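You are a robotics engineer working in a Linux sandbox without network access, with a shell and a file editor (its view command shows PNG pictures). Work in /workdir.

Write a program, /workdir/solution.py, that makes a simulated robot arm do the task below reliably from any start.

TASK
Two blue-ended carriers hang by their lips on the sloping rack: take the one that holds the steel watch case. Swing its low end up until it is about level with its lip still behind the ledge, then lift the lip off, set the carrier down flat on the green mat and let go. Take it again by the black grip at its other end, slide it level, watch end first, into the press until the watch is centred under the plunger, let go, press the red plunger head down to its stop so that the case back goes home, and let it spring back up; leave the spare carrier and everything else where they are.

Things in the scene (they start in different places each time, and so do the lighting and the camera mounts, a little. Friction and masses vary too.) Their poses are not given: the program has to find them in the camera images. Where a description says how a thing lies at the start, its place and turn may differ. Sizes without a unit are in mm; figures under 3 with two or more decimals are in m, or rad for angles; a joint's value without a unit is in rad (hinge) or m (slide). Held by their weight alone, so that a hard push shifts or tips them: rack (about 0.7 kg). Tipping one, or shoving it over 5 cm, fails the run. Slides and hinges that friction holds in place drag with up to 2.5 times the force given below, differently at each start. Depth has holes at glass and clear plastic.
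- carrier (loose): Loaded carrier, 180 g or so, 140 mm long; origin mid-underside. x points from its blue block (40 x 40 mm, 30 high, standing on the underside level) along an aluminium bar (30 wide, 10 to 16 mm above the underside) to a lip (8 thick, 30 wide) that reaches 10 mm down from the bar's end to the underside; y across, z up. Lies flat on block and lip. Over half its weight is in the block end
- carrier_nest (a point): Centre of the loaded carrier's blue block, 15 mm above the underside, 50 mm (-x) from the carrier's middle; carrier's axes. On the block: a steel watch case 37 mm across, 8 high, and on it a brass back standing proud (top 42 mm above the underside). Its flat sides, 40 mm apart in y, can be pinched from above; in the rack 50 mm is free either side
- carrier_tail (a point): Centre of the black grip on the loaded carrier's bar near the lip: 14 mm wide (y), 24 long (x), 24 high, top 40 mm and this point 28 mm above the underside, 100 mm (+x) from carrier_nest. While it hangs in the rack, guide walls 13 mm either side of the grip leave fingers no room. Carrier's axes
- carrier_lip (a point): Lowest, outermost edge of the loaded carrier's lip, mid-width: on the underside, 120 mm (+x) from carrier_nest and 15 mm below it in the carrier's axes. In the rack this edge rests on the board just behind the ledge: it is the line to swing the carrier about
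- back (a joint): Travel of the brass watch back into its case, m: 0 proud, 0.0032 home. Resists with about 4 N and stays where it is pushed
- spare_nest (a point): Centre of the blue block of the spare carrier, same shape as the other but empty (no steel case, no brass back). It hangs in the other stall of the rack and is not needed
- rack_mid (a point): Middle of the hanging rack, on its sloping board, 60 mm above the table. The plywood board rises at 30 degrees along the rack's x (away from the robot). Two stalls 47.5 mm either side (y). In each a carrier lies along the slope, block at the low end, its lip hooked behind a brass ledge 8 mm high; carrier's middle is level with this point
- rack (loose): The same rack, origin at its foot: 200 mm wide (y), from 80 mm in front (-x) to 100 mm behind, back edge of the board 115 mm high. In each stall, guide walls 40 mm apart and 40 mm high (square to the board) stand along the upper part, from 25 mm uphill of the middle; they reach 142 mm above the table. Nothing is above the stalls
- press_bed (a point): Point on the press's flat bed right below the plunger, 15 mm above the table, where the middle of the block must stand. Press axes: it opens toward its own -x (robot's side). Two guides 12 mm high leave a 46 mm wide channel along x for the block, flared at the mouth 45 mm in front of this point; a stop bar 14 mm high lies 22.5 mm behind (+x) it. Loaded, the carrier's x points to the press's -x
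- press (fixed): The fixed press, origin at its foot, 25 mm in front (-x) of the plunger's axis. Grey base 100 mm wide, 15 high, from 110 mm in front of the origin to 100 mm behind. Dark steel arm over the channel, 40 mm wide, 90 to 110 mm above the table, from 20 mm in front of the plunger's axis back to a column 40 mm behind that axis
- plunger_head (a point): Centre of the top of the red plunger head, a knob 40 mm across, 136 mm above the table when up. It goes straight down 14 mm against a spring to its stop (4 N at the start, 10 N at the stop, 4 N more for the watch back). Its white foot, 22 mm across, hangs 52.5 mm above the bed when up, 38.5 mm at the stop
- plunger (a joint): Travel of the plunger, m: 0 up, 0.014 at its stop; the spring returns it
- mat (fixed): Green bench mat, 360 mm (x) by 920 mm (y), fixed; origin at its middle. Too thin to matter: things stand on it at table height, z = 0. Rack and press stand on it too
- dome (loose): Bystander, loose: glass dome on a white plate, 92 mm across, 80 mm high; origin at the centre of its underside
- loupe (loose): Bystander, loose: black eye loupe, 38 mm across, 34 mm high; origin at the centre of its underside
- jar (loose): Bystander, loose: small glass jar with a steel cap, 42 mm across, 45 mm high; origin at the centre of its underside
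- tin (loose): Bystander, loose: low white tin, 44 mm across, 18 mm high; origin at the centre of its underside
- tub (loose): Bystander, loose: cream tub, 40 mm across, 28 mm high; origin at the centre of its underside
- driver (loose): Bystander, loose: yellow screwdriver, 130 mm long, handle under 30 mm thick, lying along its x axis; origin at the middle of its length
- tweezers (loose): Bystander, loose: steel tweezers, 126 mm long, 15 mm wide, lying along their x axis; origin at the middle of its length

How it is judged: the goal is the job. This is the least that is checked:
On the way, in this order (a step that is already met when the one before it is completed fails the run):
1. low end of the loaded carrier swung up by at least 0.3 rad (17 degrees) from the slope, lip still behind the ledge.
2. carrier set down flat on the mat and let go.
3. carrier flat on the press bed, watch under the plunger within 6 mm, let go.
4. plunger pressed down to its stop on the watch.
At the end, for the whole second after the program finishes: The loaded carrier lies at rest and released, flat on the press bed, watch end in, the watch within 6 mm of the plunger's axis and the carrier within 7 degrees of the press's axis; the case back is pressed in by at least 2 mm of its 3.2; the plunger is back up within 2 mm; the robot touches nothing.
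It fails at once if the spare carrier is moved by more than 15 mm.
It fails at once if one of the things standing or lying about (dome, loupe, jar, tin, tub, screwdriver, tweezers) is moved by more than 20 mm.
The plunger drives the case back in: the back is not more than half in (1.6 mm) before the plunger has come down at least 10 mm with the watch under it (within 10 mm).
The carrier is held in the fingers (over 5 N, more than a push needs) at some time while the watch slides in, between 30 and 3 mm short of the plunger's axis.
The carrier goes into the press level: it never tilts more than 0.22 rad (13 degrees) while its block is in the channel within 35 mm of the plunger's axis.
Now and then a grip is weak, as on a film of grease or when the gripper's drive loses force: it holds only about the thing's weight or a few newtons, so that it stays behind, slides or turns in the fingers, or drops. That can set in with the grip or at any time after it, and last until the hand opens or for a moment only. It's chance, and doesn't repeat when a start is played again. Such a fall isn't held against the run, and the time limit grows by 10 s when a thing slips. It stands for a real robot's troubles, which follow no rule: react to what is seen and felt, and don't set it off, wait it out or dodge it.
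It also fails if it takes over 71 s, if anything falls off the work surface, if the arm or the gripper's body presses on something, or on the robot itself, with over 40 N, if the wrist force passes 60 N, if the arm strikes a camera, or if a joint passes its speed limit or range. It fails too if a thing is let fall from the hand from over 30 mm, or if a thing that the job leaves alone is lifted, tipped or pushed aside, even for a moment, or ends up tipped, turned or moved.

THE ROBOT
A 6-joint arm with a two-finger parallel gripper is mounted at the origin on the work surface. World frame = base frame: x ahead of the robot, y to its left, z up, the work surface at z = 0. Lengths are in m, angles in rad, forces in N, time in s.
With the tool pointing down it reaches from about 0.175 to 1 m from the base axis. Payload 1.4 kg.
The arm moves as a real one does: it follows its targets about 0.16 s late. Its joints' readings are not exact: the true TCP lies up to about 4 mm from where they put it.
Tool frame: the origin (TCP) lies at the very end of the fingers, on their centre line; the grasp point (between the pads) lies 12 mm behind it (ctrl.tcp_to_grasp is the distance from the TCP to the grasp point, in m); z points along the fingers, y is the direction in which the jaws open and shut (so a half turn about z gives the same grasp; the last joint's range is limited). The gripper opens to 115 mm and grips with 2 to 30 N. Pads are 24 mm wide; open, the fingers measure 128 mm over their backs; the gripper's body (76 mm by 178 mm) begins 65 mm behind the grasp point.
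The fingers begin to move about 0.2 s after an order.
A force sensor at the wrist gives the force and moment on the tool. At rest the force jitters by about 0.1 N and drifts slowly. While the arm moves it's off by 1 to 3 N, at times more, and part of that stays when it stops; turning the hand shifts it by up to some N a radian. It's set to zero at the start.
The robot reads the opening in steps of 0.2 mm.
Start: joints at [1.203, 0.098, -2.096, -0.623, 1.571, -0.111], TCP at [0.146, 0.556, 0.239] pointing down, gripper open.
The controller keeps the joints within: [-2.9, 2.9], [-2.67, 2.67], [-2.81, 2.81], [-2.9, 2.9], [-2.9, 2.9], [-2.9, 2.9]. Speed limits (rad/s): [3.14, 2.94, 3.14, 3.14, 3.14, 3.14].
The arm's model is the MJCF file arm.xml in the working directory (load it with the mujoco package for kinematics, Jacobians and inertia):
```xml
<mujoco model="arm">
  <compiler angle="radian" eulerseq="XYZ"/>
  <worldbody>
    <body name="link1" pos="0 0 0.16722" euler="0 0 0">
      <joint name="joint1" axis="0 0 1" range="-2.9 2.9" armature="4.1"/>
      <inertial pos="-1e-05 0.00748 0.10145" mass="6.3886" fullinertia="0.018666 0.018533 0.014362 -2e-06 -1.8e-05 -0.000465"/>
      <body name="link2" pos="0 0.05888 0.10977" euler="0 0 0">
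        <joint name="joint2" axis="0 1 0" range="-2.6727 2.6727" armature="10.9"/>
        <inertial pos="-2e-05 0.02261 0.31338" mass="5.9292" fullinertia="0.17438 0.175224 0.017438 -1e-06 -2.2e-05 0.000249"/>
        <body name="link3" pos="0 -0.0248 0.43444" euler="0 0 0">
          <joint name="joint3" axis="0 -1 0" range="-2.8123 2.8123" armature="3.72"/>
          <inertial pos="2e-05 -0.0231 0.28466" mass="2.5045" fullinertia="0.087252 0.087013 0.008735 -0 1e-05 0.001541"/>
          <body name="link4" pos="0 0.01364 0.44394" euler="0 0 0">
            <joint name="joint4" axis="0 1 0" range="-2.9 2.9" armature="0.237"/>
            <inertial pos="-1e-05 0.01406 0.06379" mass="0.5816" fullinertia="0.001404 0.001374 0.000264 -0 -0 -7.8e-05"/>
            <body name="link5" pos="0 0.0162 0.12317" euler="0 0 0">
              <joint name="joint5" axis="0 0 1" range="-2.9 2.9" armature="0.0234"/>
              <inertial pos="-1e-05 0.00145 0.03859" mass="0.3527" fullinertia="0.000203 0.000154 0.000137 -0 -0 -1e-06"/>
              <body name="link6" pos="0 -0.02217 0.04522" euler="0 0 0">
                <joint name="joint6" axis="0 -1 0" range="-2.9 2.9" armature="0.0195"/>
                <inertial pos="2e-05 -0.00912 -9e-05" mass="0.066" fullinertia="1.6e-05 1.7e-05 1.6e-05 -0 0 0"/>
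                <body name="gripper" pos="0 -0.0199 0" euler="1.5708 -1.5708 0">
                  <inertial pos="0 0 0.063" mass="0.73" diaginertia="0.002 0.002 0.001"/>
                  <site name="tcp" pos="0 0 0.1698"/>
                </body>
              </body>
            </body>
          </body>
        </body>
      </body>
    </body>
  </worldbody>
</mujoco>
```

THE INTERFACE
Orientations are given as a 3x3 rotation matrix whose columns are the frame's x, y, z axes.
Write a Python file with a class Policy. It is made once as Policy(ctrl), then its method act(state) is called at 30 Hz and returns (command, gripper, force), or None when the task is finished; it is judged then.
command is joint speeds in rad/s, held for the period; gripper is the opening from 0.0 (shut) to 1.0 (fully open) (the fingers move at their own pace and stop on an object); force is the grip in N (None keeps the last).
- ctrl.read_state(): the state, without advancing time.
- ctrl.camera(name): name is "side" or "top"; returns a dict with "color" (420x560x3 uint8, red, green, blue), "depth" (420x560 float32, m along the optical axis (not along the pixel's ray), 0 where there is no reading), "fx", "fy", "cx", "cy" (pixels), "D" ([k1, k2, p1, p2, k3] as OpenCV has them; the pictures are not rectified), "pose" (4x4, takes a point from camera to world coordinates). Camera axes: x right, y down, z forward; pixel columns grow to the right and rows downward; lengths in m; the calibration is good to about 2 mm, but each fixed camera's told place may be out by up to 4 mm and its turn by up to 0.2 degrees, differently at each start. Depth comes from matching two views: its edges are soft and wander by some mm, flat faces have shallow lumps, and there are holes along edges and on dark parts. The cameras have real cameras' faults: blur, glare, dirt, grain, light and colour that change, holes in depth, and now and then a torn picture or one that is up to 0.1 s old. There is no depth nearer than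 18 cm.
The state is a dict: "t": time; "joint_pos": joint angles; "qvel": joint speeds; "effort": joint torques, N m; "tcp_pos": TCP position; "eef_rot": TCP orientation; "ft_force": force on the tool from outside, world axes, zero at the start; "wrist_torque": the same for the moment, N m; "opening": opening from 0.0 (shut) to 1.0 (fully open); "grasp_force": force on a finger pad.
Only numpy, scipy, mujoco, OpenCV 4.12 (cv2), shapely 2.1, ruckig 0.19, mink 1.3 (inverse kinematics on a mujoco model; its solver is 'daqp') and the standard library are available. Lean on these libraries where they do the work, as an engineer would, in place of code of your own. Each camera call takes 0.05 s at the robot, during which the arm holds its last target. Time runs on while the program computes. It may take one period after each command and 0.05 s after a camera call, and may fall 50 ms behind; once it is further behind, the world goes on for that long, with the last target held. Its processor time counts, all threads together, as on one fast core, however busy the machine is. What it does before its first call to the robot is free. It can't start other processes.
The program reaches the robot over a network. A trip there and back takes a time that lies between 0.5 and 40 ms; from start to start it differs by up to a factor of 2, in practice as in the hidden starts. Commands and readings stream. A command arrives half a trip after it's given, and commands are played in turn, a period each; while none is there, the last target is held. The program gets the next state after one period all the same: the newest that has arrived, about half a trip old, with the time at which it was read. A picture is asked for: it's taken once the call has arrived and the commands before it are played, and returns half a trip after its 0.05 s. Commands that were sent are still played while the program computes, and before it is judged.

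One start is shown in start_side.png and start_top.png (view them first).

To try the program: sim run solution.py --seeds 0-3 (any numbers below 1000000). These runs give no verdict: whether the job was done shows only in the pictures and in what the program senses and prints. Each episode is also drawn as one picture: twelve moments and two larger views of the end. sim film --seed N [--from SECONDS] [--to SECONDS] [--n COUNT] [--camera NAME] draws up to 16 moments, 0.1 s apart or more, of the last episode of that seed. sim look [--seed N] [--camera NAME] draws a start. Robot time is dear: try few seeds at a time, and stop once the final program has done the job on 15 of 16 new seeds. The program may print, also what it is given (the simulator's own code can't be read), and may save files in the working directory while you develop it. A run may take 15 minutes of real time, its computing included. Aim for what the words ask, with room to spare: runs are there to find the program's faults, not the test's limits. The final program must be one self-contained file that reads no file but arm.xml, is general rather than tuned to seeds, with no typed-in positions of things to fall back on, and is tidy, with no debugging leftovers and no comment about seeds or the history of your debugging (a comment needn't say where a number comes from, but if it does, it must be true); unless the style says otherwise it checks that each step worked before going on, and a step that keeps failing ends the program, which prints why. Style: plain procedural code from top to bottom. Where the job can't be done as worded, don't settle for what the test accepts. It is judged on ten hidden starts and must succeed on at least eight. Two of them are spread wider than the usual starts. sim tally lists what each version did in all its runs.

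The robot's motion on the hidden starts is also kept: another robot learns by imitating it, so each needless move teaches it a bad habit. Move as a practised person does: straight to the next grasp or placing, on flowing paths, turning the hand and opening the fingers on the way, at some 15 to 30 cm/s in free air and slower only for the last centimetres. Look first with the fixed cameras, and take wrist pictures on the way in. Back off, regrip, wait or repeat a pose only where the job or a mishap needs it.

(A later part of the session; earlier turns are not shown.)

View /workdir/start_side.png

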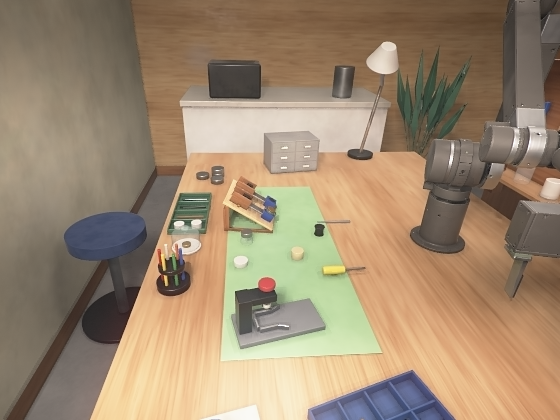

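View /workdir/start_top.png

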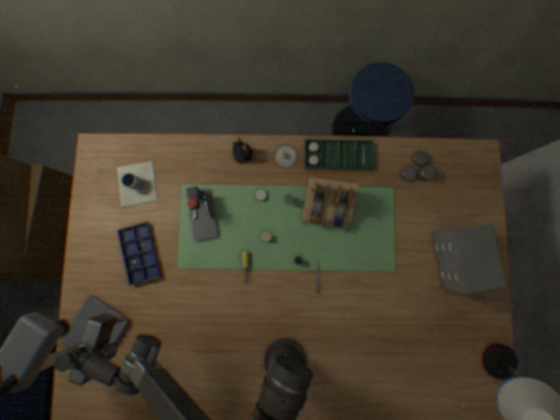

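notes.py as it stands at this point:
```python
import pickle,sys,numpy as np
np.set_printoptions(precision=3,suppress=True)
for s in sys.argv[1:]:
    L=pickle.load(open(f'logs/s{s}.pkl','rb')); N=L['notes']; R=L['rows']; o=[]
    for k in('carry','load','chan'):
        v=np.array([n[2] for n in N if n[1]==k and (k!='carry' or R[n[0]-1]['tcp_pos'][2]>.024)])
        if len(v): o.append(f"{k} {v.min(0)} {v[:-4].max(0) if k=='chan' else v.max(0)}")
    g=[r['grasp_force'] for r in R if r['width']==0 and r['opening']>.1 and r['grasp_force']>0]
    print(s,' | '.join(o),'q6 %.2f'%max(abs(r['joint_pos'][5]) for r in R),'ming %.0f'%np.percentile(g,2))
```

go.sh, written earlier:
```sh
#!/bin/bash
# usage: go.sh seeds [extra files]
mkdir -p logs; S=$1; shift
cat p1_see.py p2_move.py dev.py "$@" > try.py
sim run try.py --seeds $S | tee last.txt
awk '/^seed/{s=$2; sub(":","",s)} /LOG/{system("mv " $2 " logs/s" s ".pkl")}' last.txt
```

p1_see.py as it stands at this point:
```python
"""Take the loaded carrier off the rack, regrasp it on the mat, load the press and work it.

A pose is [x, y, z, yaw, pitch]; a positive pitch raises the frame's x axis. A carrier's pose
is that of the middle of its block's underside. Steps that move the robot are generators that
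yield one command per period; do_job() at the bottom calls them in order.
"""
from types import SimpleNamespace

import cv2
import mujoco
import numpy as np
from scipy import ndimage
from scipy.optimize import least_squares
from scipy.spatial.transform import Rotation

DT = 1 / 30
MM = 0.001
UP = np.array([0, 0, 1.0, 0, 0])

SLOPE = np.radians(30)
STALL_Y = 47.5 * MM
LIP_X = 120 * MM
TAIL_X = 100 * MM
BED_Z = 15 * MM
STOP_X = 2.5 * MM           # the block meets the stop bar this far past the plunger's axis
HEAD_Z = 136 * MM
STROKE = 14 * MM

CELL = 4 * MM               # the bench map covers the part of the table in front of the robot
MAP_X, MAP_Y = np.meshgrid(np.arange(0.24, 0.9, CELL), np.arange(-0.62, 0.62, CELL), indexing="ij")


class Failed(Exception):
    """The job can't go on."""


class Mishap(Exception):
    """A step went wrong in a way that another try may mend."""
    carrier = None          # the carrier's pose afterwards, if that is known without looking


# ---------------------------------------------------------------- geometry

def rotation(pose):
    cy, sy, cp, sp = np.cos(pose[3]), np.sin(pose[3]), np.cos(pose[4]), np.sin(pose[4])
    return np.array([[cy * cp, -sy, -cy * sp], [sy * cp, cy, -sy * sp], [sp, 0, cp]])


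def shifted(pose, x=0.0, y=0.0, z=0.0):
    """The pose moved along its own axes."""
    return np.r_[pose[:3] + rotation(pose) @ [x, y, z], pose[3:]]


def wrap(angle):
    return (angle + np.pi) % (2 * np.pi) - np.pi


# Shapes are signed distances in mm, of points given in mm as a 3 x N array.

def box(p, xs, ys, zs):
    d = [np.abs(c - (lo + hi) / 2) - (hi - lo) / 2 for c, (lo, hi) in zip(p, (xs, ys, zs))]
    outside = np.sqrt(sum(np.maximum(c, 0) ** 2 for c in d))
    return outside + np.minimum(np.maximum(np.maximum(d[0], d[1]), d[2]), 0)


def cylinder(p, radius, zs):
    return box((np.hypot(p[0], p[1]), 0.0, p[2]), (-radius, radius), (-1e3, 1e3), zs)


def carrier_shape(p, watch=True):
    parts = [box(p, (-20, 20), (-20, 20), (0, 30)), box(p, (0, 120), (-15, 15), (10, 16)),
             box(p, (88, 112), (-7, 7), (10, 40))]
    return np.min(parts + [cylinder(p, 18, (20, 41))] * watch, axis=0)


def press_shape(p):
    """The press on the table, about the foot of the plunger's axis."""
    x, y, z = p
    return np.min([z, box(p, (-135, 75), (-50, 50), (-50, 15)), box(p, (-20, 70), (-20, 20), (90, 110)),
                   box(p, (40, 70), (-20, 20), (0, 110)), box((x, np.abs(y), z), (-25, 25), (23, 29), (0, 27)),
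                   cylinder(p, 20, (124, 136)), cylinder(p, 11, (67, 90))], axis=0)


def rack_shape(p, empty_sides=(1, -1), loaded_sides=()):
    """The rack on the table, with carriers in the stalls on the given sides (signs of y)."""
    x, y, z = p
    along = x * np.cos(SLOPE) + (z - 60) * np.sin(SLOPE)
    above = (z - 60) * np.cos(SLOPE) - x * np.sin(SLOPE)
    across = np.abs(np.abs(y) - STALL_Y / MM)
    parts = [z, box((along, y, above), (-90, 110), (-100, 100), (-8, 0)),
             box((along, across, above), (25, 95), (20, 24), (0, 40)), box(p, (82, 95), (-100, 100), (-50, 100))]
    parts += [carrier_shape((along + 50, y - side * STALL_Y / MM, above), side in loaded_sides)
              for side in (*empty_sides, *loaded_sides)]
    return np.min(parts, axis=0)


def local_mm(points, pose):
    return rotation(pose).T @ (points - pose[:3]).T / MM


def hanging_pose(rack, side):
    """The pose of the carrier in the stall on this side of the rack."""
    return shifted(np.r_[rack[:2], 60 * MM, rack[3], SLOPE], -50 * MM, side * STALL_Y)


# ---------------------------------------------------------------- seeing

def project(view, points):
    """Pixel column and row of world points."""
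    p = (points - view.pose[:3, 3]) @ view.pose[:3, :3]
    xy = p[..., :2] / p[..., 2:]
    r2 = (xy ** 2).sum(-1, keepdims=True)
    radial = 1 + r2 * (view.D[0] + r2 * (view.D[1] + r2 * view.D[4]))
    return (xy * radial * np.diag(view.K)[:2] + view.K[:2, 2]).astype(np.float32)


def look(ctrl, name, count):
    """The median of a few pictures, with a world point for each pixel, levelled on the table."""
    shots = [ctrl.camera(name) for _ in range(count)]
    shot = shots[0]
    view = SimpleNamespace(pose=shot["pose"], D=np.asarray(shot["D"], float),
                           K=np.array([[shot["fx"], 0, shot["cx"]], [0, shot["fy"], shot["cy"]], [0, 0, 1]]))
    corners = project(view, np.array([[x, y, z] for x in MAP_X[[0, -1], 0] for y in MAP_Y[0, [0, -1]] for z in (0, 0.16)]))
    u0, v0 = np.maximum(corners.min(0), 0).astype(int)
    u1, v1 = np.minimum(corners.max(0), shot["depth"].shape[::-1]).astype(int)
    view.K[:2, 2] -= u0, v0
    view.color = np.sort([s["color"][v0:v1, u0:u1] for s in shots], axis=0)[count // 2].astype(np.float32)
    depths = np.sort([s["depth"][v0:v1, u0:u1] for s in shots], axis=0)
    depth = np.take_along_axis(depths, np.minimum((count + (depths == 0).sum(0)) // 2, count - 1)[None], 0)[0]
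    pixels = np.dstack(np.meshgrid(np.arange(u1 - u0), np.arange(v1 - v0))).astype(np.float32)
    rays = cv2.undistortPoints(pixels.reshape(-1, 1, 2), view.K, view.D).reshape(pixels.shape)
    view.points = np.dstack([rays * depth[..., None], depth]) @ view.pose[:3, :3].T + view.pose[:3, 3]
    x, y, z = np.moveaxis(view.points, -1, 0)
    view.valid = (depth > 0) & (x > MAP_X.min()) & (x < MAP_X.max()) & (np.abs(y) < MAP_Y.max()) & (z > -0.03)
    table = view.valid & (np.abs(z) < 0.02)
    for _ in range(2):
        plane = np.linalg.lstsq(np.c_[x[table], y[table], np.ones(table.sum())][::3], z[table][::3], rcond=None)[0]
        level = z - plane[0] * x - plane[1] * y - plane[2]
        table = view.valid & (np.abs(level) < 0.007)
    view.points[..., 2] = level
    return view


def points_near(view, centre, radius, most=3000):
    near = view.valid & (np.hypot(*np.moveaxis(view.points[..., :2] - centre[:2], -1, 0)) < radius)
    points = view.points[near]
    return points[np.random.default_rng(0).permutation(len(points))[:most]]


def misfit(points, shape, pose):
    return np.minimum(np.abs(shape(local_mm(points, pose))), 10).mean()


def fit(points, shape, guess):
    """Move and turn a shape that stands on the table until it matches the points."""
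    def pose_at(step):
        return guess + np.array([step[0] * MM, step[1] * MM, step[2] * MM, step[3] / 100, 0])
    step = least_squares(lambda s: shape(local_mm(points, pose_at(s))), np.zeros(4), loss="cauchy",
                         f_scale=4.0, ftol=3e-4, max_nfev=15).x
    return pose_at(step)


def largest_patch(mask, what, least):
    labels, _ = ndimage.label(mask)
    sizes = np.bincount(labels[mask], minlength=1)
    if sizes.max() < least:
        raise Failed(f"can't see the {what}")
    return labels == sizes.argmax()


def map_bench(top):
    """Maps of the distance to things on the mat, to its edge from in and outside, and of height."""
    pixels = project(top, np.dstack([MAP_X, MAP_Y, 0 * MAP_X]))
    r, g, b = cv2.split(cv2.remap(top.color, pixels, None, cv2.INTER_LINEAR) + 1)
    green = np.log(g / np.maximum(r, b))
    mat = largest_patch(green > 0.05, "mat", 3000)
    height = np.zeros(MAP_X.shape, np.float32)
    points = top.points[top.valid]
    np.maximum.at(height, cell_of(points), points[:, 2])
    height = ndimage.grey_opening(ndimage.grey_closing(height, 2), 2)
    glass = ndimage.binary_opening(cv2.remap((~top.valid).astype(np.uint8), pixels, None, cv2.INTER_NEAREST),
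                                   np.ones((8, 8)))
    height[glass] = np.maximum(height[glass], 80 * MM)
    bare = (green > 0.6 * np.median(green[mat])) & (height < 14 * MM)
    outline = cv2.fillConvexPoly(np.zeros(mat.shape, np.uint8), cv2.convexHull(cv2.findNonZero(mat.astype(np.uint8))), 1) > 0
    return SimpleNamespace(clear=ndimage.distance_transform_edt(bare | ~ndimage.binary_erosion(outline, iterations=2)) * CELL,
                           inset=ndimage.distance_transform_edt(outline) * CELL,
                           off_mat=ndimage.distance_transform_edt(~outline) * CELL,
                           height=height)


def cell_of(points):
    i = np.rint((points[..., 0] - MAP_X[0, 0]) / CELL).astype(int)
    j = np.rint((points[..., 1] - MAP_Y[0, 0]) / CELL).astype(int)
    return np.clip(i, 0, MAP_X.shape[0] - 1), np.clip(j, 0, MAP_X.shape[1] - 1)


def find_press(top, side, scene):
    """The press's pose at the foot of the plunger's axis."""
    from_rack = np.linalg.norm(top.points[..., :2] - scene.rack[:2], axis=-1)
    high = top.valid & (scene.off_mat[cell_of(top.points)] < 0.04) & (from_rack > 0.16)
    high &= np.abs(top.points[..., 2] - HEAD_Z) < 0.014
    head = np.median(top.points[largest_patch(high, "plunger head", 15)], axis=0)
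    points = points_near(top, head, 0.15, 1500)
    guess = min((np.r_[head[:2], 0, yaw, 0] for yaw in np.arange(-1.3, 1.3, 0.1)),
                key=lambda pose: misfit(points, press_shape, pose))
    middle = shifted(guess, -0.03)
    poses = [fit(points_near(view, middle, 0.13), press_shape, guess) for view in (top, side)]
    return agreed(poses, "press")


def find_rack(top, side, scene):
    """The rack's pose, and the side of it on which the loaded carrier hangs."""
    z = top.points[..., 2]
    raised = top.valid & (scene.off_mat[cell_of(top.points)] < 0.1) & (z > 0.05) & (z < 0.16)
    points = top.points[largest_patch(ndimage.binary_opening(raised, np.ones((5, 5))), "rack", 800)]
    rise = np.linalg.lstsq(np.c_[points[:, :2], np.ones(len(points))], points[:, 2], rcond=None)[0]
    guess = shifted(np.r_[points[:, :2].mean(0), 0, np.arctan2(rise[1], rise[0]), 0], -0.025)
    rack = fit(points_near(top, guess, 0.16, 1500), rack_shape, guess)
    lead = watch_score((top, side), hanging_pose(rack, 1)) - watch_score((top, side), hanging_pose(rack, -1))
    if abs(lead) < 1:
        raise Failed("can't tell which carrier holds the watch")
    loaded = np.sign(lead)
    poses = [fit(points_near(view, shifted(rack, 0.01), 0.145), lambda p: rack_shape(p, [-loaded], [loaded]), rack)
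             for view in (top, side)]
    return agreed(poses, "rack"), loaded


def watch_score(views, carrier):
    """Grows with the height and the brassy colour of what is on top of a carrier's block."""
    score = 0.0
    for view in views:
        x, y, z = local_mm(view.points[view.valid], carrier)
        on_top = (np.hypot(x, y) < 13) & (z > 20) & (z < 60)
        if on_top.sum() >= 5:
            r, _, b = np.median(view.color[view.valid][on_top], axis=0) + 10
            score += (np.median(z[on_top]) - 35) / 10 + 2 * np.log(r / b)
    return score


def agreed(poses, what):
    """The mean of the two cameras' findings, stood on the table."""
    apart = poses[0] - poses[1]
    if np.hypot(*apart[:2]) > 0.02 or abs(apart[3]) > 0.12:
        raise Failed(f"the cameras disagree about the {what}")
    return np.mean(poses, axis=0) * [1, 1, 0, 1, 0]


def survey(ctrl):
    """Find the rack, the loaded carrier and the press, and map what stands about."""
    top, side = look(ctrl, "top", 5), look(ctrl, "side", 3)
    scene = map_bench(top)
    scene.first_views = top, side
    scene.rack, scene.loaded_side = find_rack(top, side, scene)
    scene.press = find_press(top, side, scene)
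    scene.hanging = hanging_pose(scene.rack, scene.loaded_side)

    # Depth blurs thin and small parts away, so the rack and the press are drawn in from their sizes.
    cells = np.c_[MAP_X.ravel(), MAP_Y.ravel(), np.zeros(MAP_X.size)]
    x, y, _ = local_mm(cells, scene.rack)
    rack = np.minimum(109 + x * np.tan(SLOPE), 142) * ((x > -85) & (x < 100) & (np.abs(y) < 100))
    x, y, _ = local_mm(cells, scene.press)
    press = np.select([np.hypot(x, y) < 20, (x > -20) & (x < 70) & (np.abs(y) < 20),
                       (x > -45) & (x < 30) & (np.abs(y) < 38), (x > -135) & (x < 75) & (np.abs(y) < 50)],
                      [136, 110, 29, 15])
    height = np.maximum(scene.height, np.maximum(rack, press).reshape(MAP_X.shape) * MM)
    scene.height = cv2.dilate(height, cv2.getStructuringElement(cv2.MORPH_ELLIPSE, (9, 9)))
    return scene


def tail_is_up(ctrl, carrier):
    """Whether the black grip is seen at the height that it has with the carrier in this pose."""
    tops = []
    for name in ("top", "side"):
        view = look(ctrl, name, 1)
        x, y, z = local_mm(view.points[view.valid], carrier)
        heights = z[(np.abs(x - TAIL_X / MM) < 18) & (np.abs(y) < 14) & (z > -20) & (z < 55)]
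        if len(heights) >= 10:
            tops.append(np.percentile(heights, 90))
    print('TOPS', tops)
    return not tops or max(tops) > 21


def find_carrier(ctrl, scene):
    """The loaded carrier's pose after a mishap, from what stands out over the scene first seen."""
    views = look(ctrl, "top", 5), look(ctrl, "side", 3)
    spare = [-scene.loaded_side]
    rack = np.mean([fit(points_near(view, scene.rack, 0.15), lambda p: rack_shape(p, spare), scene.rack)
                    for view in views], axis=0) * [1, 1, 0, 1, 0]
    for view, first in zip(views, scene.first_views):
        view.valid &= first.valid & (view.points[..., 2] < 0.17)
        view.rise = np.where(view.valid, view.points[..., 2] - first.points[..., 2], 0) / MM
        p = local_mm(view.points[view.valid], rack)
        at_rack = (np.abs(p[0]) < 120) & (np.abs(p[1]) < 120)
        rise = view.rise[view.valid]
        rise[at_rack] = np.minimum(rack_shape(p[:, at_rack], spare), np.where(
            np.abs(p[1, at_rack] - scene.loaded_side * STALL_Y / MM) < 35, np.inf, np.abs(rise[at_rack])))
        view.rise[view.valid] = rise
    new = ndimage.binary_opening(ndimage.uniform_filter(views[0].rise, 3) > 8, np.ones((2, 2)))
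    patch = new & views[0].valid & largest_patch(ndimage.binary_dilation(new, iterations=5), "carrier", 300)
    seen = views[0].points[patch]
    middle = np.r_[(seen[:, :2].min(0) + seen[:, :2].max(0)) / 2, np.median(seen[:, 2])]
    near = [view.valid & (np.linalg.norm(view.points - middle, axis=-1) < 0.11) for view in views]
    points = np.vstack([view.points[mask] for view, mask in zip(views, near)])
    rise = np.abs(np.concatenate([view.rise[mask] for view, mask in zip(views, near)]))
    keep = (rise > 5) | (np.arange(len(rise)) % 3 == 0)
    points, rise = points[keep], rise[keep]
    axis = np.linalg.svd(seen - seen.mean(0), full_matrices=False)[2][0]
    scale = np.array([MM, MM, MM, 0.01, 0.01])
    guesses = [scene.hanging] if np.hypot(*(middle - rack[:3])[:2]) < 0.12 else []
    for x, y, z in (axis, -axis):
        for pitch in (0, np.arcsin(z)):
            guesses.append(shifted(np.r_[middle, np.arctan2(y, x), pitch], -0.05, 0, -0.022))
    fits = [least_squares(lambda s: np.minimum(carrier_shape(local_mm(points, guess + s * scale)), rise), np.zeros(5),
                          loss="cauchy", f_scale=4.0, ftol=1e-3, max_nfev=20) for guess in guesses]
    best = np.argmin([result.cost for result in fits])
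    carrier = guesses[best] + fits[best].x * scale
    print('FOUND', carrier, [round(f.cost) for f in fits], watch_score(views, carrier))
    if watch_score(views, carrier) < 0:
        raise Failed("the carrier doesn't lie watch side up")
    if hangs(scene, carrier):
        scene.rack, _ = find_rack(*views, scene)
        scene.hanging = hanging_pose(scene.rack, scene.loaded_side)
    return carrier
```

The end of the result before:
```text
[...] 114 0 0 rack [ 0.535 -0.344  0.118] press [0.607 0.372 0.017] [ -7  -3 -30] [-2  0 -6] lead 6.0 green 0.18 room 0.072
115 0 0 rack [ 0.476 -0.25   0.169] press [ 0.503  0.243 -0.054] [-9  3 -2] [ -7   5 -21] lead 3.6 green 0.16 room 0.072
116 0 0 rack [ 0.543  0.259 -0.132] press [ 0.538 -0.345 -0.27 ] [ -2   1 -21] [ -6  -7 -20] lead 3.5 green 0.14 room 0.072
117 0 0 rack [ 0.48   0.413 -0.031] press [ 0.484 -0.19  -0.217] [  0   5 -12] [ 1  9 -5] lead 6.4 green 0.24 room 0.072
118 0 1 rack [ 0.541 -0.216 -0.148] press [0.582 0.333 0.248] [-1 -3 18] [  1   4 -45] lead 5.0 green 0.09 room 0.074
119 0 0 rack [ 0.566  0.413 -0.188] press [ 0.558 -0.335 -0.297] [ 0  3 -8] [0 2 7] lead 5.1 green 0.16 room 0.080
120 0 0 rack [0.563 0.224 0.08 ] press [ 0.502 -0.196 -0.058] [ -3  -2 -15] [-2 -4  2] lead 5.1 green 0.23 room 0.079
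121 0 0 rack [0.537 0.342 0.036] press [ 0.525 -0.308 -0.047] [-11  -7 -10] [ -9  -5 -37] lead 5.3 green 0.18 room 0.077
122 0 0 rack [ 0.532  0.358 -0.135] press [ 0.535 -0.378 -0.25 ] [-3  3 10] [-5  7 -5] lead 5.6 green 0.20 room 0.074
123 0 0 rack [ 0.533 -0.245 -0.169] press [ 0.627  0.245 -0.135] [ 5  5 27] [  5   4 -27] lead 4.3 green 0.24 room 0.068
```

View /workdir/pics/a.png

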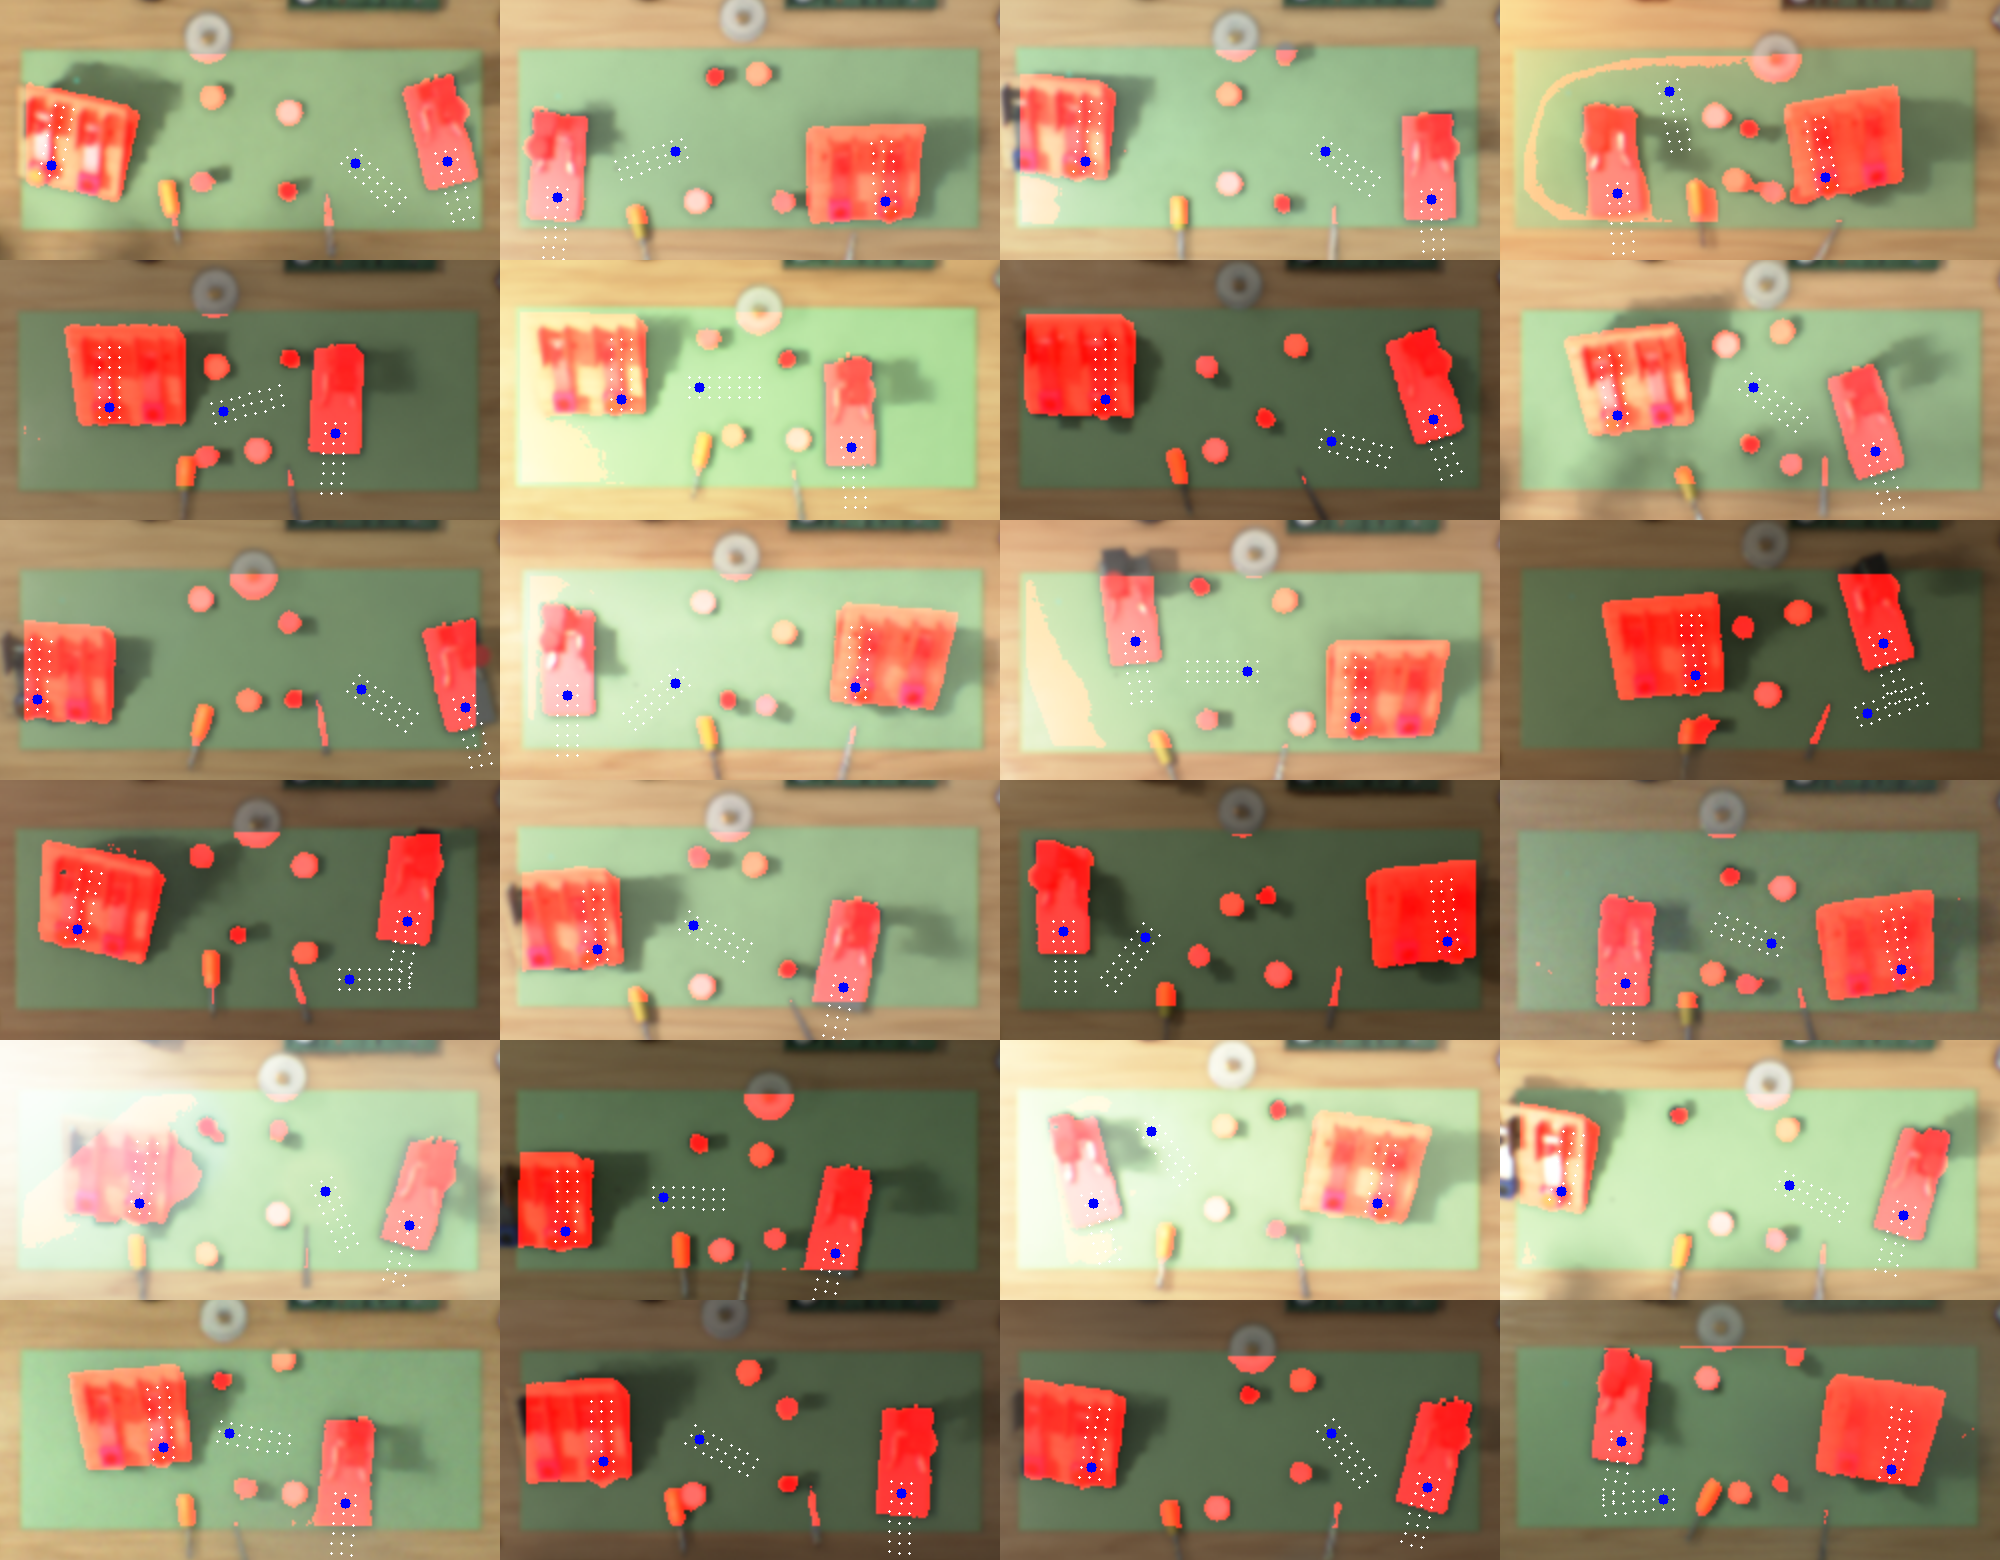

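```bash
cd /workdir; python - <<'E'
s=open('p1_see.py').read()
def sub(a,b,n=1):
    global s
    assert s.count(a)==n,(a,s.count(a)); s=s.replace(a,b)
def between(a,b,new):
    global s
    i=s.index(a); j=s.index(b,i); s=s[:i]+new+s[j:]
sub("green > 0.05,","green > 0.025,")
between("    bare = (green","def cell_of",'''    # Glare pales the mat unevenly, so each place is compared with the mat around it.
    around = np.minimum(ndimage.grey_closing(ndimage.gaussian_filter(green, 2), 35), np.median(green[mat]))
    hull = cv2.convexHull(cv2.findNonZero(mat.astype(np.uint8)))
    outline = cv2.fillConvexPoly(np.zeros(mat.shape, np.uint8), hull, 1) > 0
    things = (green < np.maximum(0.6 * around, 0.02)) & ndimage.binary_erosion(outline, iterations=2)
    return SimpleNamespace(clear=ndimage.distance_transform_edt(~things & (height < 14 * MM)) * CELL,
                           inset=ndimage.distance_transform_edt(outline) * CELL,
                           off_mat=ndimage.distance_transform_edt(~outline) * CELL, height=height)


''')
between("    high = top.valid","    middle = shifted(guess",'''    high = top.valid & (scene.off_mat[cell_of(top.points)] < 0.15) & (from_rack > 0.16)
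    labels, _ = ndimage.label(high & (np.abs(top.points[..., 2] - HEAD_Z) < 0.014))
    guesses = []
    for label in np.flatnonzero(np.bincount(labels.ravel())[1:] >= 15) + 1:
        head = np.median(top.points[labels == label], axis=0)
        points = points_near(top, head, 0.15, 1500)
        poses = [np.r_[head[:2], 0, yaw, 0] for yaw in np.arange(-1.3, 1.3, 0.1)]
        guesses += [(misfit(points, press_shape, pose), pose) for pose in poses]
    if not guesses:
        raise Failed("can't see the plunger head")
    guess = min(guesses, key=lambda pair: pair[0])[1]
''')
sub("< 0.1) & (z > 0.05)","< 0.15) & (z > 0.05)")
open('p1_see.py','w').write(s)
E
OMP_NUM_THREADS=1 python tplan.py | cut -c1-170
cat > post.py <<'E'

# ---- dev end check
_pp=press_plunger
def press_plunger(robot,scene):
    yield from _pp(robot,scene)
    mark(robot,'post'); robot.width=.01
    c=yield from look_again(robot,scene)
    v=look(robot.ctrl,'top',5); f=scene.first_views[0]; sp=[-scene.loaded_side]
    print('END carrier in press mm',local_mm(c[None,:3],scene.press)[:,0],'yaw',round(wrap(c[3]+np.pi-scene.press[3]),3))
    o=[]
    for w in (f,v):
        b=np.cbrt(1.); p=w.points[w.valid]; l=local_mm(p,scene.rack); p=p[(abs(l[1]-scene.loaded_side*47.5)>28)&(abs(l[0])<140)&(abs(l[1])<140)]
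        o.append(fit(p,lambda p:rack_shape(p,sp),scene.rack))
    print('END rack moved',(o[1]-o[0])[[0,1,3]]*1e3)
    _L['ba']=(f.color,v.color)
E
./go.sh 100-105,117,118 post.py | grep -v "press \[\|LOG\|printed\|drawn\|FOUND"; python notes.py 100 101 102 103 104 105 117 118
```

```text
100 0 0 rack [ 0.518  0.341 -0.226] press [ 0.585 -0.374  0.25 ] [-2  0  0] [-4  3 13] lead 5.8 green 0.17 room 0.072
101 0 0 rack [ 0.456 -0.222  0.058] press [ 0.514  0.377 -0.072] [ -1   3 -11] [ 2  4 -3] lead 4.5 green 0.18 room 0.072
102 0 0 rack [ 0.543  0.372 -0.097] press [ 0.51  -0.359  0.044] [1 6 9] [  5   4 -51] lead 5.0 green 0.20 room 0.076
103 -1 -1 rack [ 0.514 -0.191  0.185] press [0.523 0.273 0.102] [  0   4 -33] [  3   9 -32] lead 4.4 green 0.13 room 0.072
104 0 0 rack [ 0.567  0.232 -0.   ] press [ 0.564 -0.175 -0.051] [ -1  -1 -14] [ -1  -3 -36] lead 6.1 green 0.17 room 0.064
105 0 0 rack [0.582 0.304 0.005] press [ 0.536 -0.202  0.044] [ 5  5 -7] [  5   3 -31] lead 3.8 green 0.21 room 0.074
106 0 0 rack [ 0.584  0.335 -0.015] press [ 0.589 -0.338  0.316] [ 3 -6 11] [  5  -7 -32] lead 6.1 green 0.19 room 0.074
107 0 0 rack [0.557 0.223 0.122] press [ 0.522 -0.225  0.3  ] [ -3   1 -12] [2 0 1] lead 6.0 green 0.18 room 0.072
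108 0 0 rack [ 0.499  0.375 -0.063] press [ 0.534 -0.41   0.259] [-4 -2 10] [  3   1 -14] lead 5.5 green 0.19 room 0.074
109 0 0 rack [ 0.523 -0.264 -0.092] press [0.561 0.364 0.003] [  3 -11  38] [ -1 -10 -26] lead 4.4 green 0.13 room 0.072
110 -1 -1 rack [ 0.467 -0.259  0.006] press [0.666 0.241 0.123] [-8 -1  3] [ -8   1 -14] lead 5.2 green 0.16 room 0.074
111 0 0 rack [0.548 0.159 0.082] press [ 0.661 -0.242  0.274] [-1 -3 -1] [ -1  -4 -24] lead 6.0 green 0.16 room 0.075
112 0 0 rack [ 0.55   0.289 -0.245] press [ 0.626 -0.328 -0.129] [ 0  7 -8] [ 4  7 -1] lead 4.9 green 0.18 room 0.072
113 0 0 rack [0.519 0.356 0.059] press [ 0.494 -0.205 -0.2  ] [  0   5 -22] [  1   5 -21] lead 5.9 green 0.17 room 0.077
114 0 0 rack [ 0.535 -0.344  0.118] press [0.607 0.372 0.017] [ -7  -3 -30] [-2  0 -6] lead 6.0 green 0.18 room 0.072
115 0 0 rack [ 0.476 -0.25   0.169] press [ 0.503  0.243 -0.054] [-9  3 -2] [ -7   5 -21] lead 3.6 green 0.16 room 0.072
116 0 0 rack [ 0.543  0.259 -0.132] press [ 0.538 -0.345 -0.27 ] [ -2   1 -21] [ -6  -7 -20] lead 3.5 green 0.14 room 0.072
117 0 0 rack [ 0.48   0.413 -0.031] press [ 0.484 -0.19  -0.217] [  0   5 -12] [ 1  9 -5] lead 6.4 green 0.24 room 0.072
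118 0 -1 rack [ 0.541 -0.216 -0.148] press [0.582 0.333 0.248] [-1 -3 18] [  1   4 -45] lead 5.0 green 0.09 room 0.077
119 0 0 rack [ 0.566  0.413 -0.188] press [ 0.558 -0.335 -0.297] [ 0  3 -8] [0 2 7] lead 5.1 green 0.16 room 0.080
120 0 0 rack [0.563 0.224 0.08 ] press [ 0.502 -0.196 -0.058] [ -3  -2 -15] [-2 -4  2] lead 5.1 green 0.23 room 0.079
121 0 0 rack [0.537 0.342 0.036] press [ 0.525 -0.308 -0.047] [-11  -7 -10] [ -9  -5 -37] lead 5.3 green 0.18 room 0.077
122 0 0 rack [ 0.532  0.358 -0.135] press [ 0.535 -0.378 -0.25 ] [-3  3 10] [-5  7 -5] lead 5.6 green 0.20 room 0.074
123 0 0 rack [ 0.533 -0.245 -0.169] press [ 0.627  0.245 -0.135] [ 5  5 27] [  5   4 -27] lead 4.3 green 0.24 room 0.068
seed 100: ran (27.24 s, 0.27 s of it while the program computed)
  peaks (forces smoothed over 0.04 s; joint_speed as a share of its limit): {'wrist_N': 31.7, 'joint_speed': 0.37}
    TOPS [np.float64(32.712547605809895), np.float64(34.21146623244079)]
    STOP 0.0012982390308988632 0.006965054220203292
    PRESS 0.13825264818202818 0.014121797503673206 6.525525529120602 15.421996550828624 20.47874737282067
    FOLLOWED -0.0005916074471204735
    Stopped: the carrier doesn't lie watch side up
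seed 101: ran (28.76 s, 0.38 s of it while the program computed)
  peaks (forces smoothed over 0.04 s; joint_speed as a share of its limit): {'wrist_N': 32.06, 'joint_speed': 0.39}
    TOPS [np.float64(33.84136147702138), np.float64(33.60614080249016)]
    STOP 0.0027541019566788717 -1.814087011882671e-05
    PRESS 0.13761485446857652 0.013570741749148615 8.149797770877443 15.424116583886482 21.782894017942812
    FOLLOWED -0.0004936848605149313
    END carrier in press mm [ 1.1972 -4.6096 14.8654] yaw 0.009
    END rack moved [-0.9859  0.2827 -4.4609]
    Done: the case back is home.
seed 102: ran (26.51 s, 0.33 s of it while the program computed)
  peaks (forces smoothed over 0.04 s; joint_speed as a share of its limit): {'wrist_N': 32.04, 'joint_speed': 0.37}
    TOPS [np.float64(31.01482966202606), np.float64(31.82393412864812)]
    STOP 0.0019955611839088078 0.0
    PRESS 0.1376428489714127 0.013646174807233027 7.036538750505952 14.699426290712838 21.13282689994306
    FOLLOWED -0.00044619300599163525
    Stopped: the carrier doesn't lie watch side up
seed 103: ran (28.73 s, 0.26 s of it while the program computed)
  peaks (forces smoothed over 0.04 s; joint_speed as a share of its limit): {'wrist_N': 35.35, 'joint_speed': 0.45}
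    TOPS [np.float64(34.02705304202734), np.float64(21.648715791978873)]
    STOP 0.003552087164559253 -0.003945330595710766
    PRESS 0.13760314562503284 0.013664456188385188 7.396643856791089 16.82170272651049 23.700186842827623
    FOLLOWED -0.0004230937691469816
    END carrier in press mm [-0.221  -3.0313 16.2316] yaw -0.014
    END rack moved [-0.9467 -0.4515  5.0936]
    Done: the case back is home.
seed 104: ran (33.31 s, 0.38 s of it while the program computed)
  peaks (forces smoothed over 0.04 s; joint_speed as a share of its limit): {'wrist_N': 33.29, 'joint_speed': 0.44}
    TOPS [np.float64(29.622470155079395), np.float64(26.192150543834693)]
    Mishap: the block sank
    STOP 0.01199071145013146 0.0
    PRESS 0.1378710626116352 0.013908733836775572 6.825192907746222 15.759983492584281 22.046355388079338
    FOLLOWED -0.0001764728659628123
    END carrier in press mm [ 2.6489  3.1112 17.0761] yaw 0.006
    END rack moved [0.827  0.2533 1.0154]
    Done: the case back is home.
seed 105: ran (26.81 s, 0.33 s of it while the program computed)
  peaks (forces smoothed over 0.04 s; joint_speed as a share of its limit): {'wrist_N': 33.21, 'joint_speed': 0.38}
    TOPS [np.float64(33.59144186335741), np.float64(27.78218386755704)]
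    STOP 0.004302788319425101 -0.0008856078838024945
    PRESS 0.13756870171339175 0.013640736968472303 7.575632640089758 14.99080284097907 21.669314162267163
    FOLLOWED 2.137765290516347e-05
    END carrier in press mm [ 1.3244  1.7429 13.0695] yaw 0.001
    END rack moved [-0.253   0.3183  2.7035]
    Done: the case back is home.
seed 117: ran (26.21 s, 0.28 s of it while the program computed)
  peaks (forces smoothed over 0.04 s; joint_speed as a share of its limit): {'wrist_N': 34.77, 'joint_speed': 0.37}
    TOPS [np.float64(29.494667810452242), np.float64(32.5692743671958)]
    STOP 0.007545818094836395 0.0
    PRESS 0.1379190928633245 0.01408825809387651 7.18610078330149 16.702759729131895 21.80744988120331
    FOLLOWED 0.00016035521313334522
    END carrier in press mm [ 0.127  -1.869  12.4925] yaw -0.061
    END rack moved [-0.2371 -0.3612 -6.4577]
    Done: the case back is home.
seed 118: ran (30.97 s, 0.31 s of it while the program computed)
  peaks (forces smoothed over 0.04 s; joint_speed as a share of its limit): {'wrist_N': 29.24, 'joint_speed': 0.49}
    TOPS [np.float64(36.74431829063915), np.float64(18.200825690255247)]
    STOP 0.004282185813068992 -1.0723511458934541e-05
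    PRESS 0.13823413431125461 0.014115195112187104 7.099347737860089 13.920916692258876 18.93004138088071
    FOLLOWED 0.00014994715575855633
    END carrier in press mm [ 4.0533 -1.1357 14.5338] yaw 0.004
    END rack moved [0.0788 0.1051 8.4668]
    Done: the case back is home.
8 run
100 carry [-0.022 -0.015 -0.021] [0.019 0.017 0.016] | load [-0.015 -0.016 -0.022] [0.023 0.031 0.018] | chan [-1.424 -0.015 -0.611] [0.013 3.436 0.015] q6 2.22 ming 30
101 carry [-0.023 -0.026 -0.027] [0.024 0.027 0.03 ] | load [-0.021 -0.03  -0.04 ] [0.02  0.025 0.012] | chan [-0.039 -0.027 -0.007] [0.011 0.005 0.024] q6 2.53 ming 30
102 carry [-0.02  -0.017 -0.02 ] [0.019 0.033 0.018] | load [-0.017 -0.015 -0.018] [0.021 0.036 0.023] | chan [-0.031 -0.014 -0.023] [0.011 0.006 0.005] q6 2.38 ming 30
103 carry [-0.034 -0.038 -0.021] [0.042 0.021 0.034] | load [-0.018 -0.03  -0.018] [0.021 0.084 0.02 ] | chan [-1.013 -0.017 -0.047] [0.017 3.135 0.461] q6 2.48 ming 29
104 carry [-0.029 -0.016 -0.022] [0.026 0.016 0.019] | load [-0.056 -0.125 -0.023] [0.019 0.03  0.022] | chan [-0.016 -0.012 -0.02 ] [0.014 0.026 0.004] q6 2.79 ming 8
105 carry [-0.024 -0.027 -0.053] [0.02  0.028 0.011] | load [-0.03  -0.026 -0.04 ] [0.015 0.026 0.031] | chan [-0.046 -0.023 -0.033] [0.217 0.357 0.123] q6 2.63 ming 30
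117 carry [-0.023 -0.037 -0.025] [0.045 0.035 0.016] | load [-0.028 -0.036 -0.018] [0.013 0.026 0.019] | chan [-0.017 -0.013 -0.043] [0.013 0.02  0.012] q6 2.86 ming 30
118 carry [-0.027 -0.014 -0.042] [0.028 0.02  0.027] | load [-0.028 -0.023 -0.022] [0.034 0.015 0.022] | chan [-0.006 -0.023 -0.009] [0.028 0.017 0.031] q6 2.60 ming 30
```

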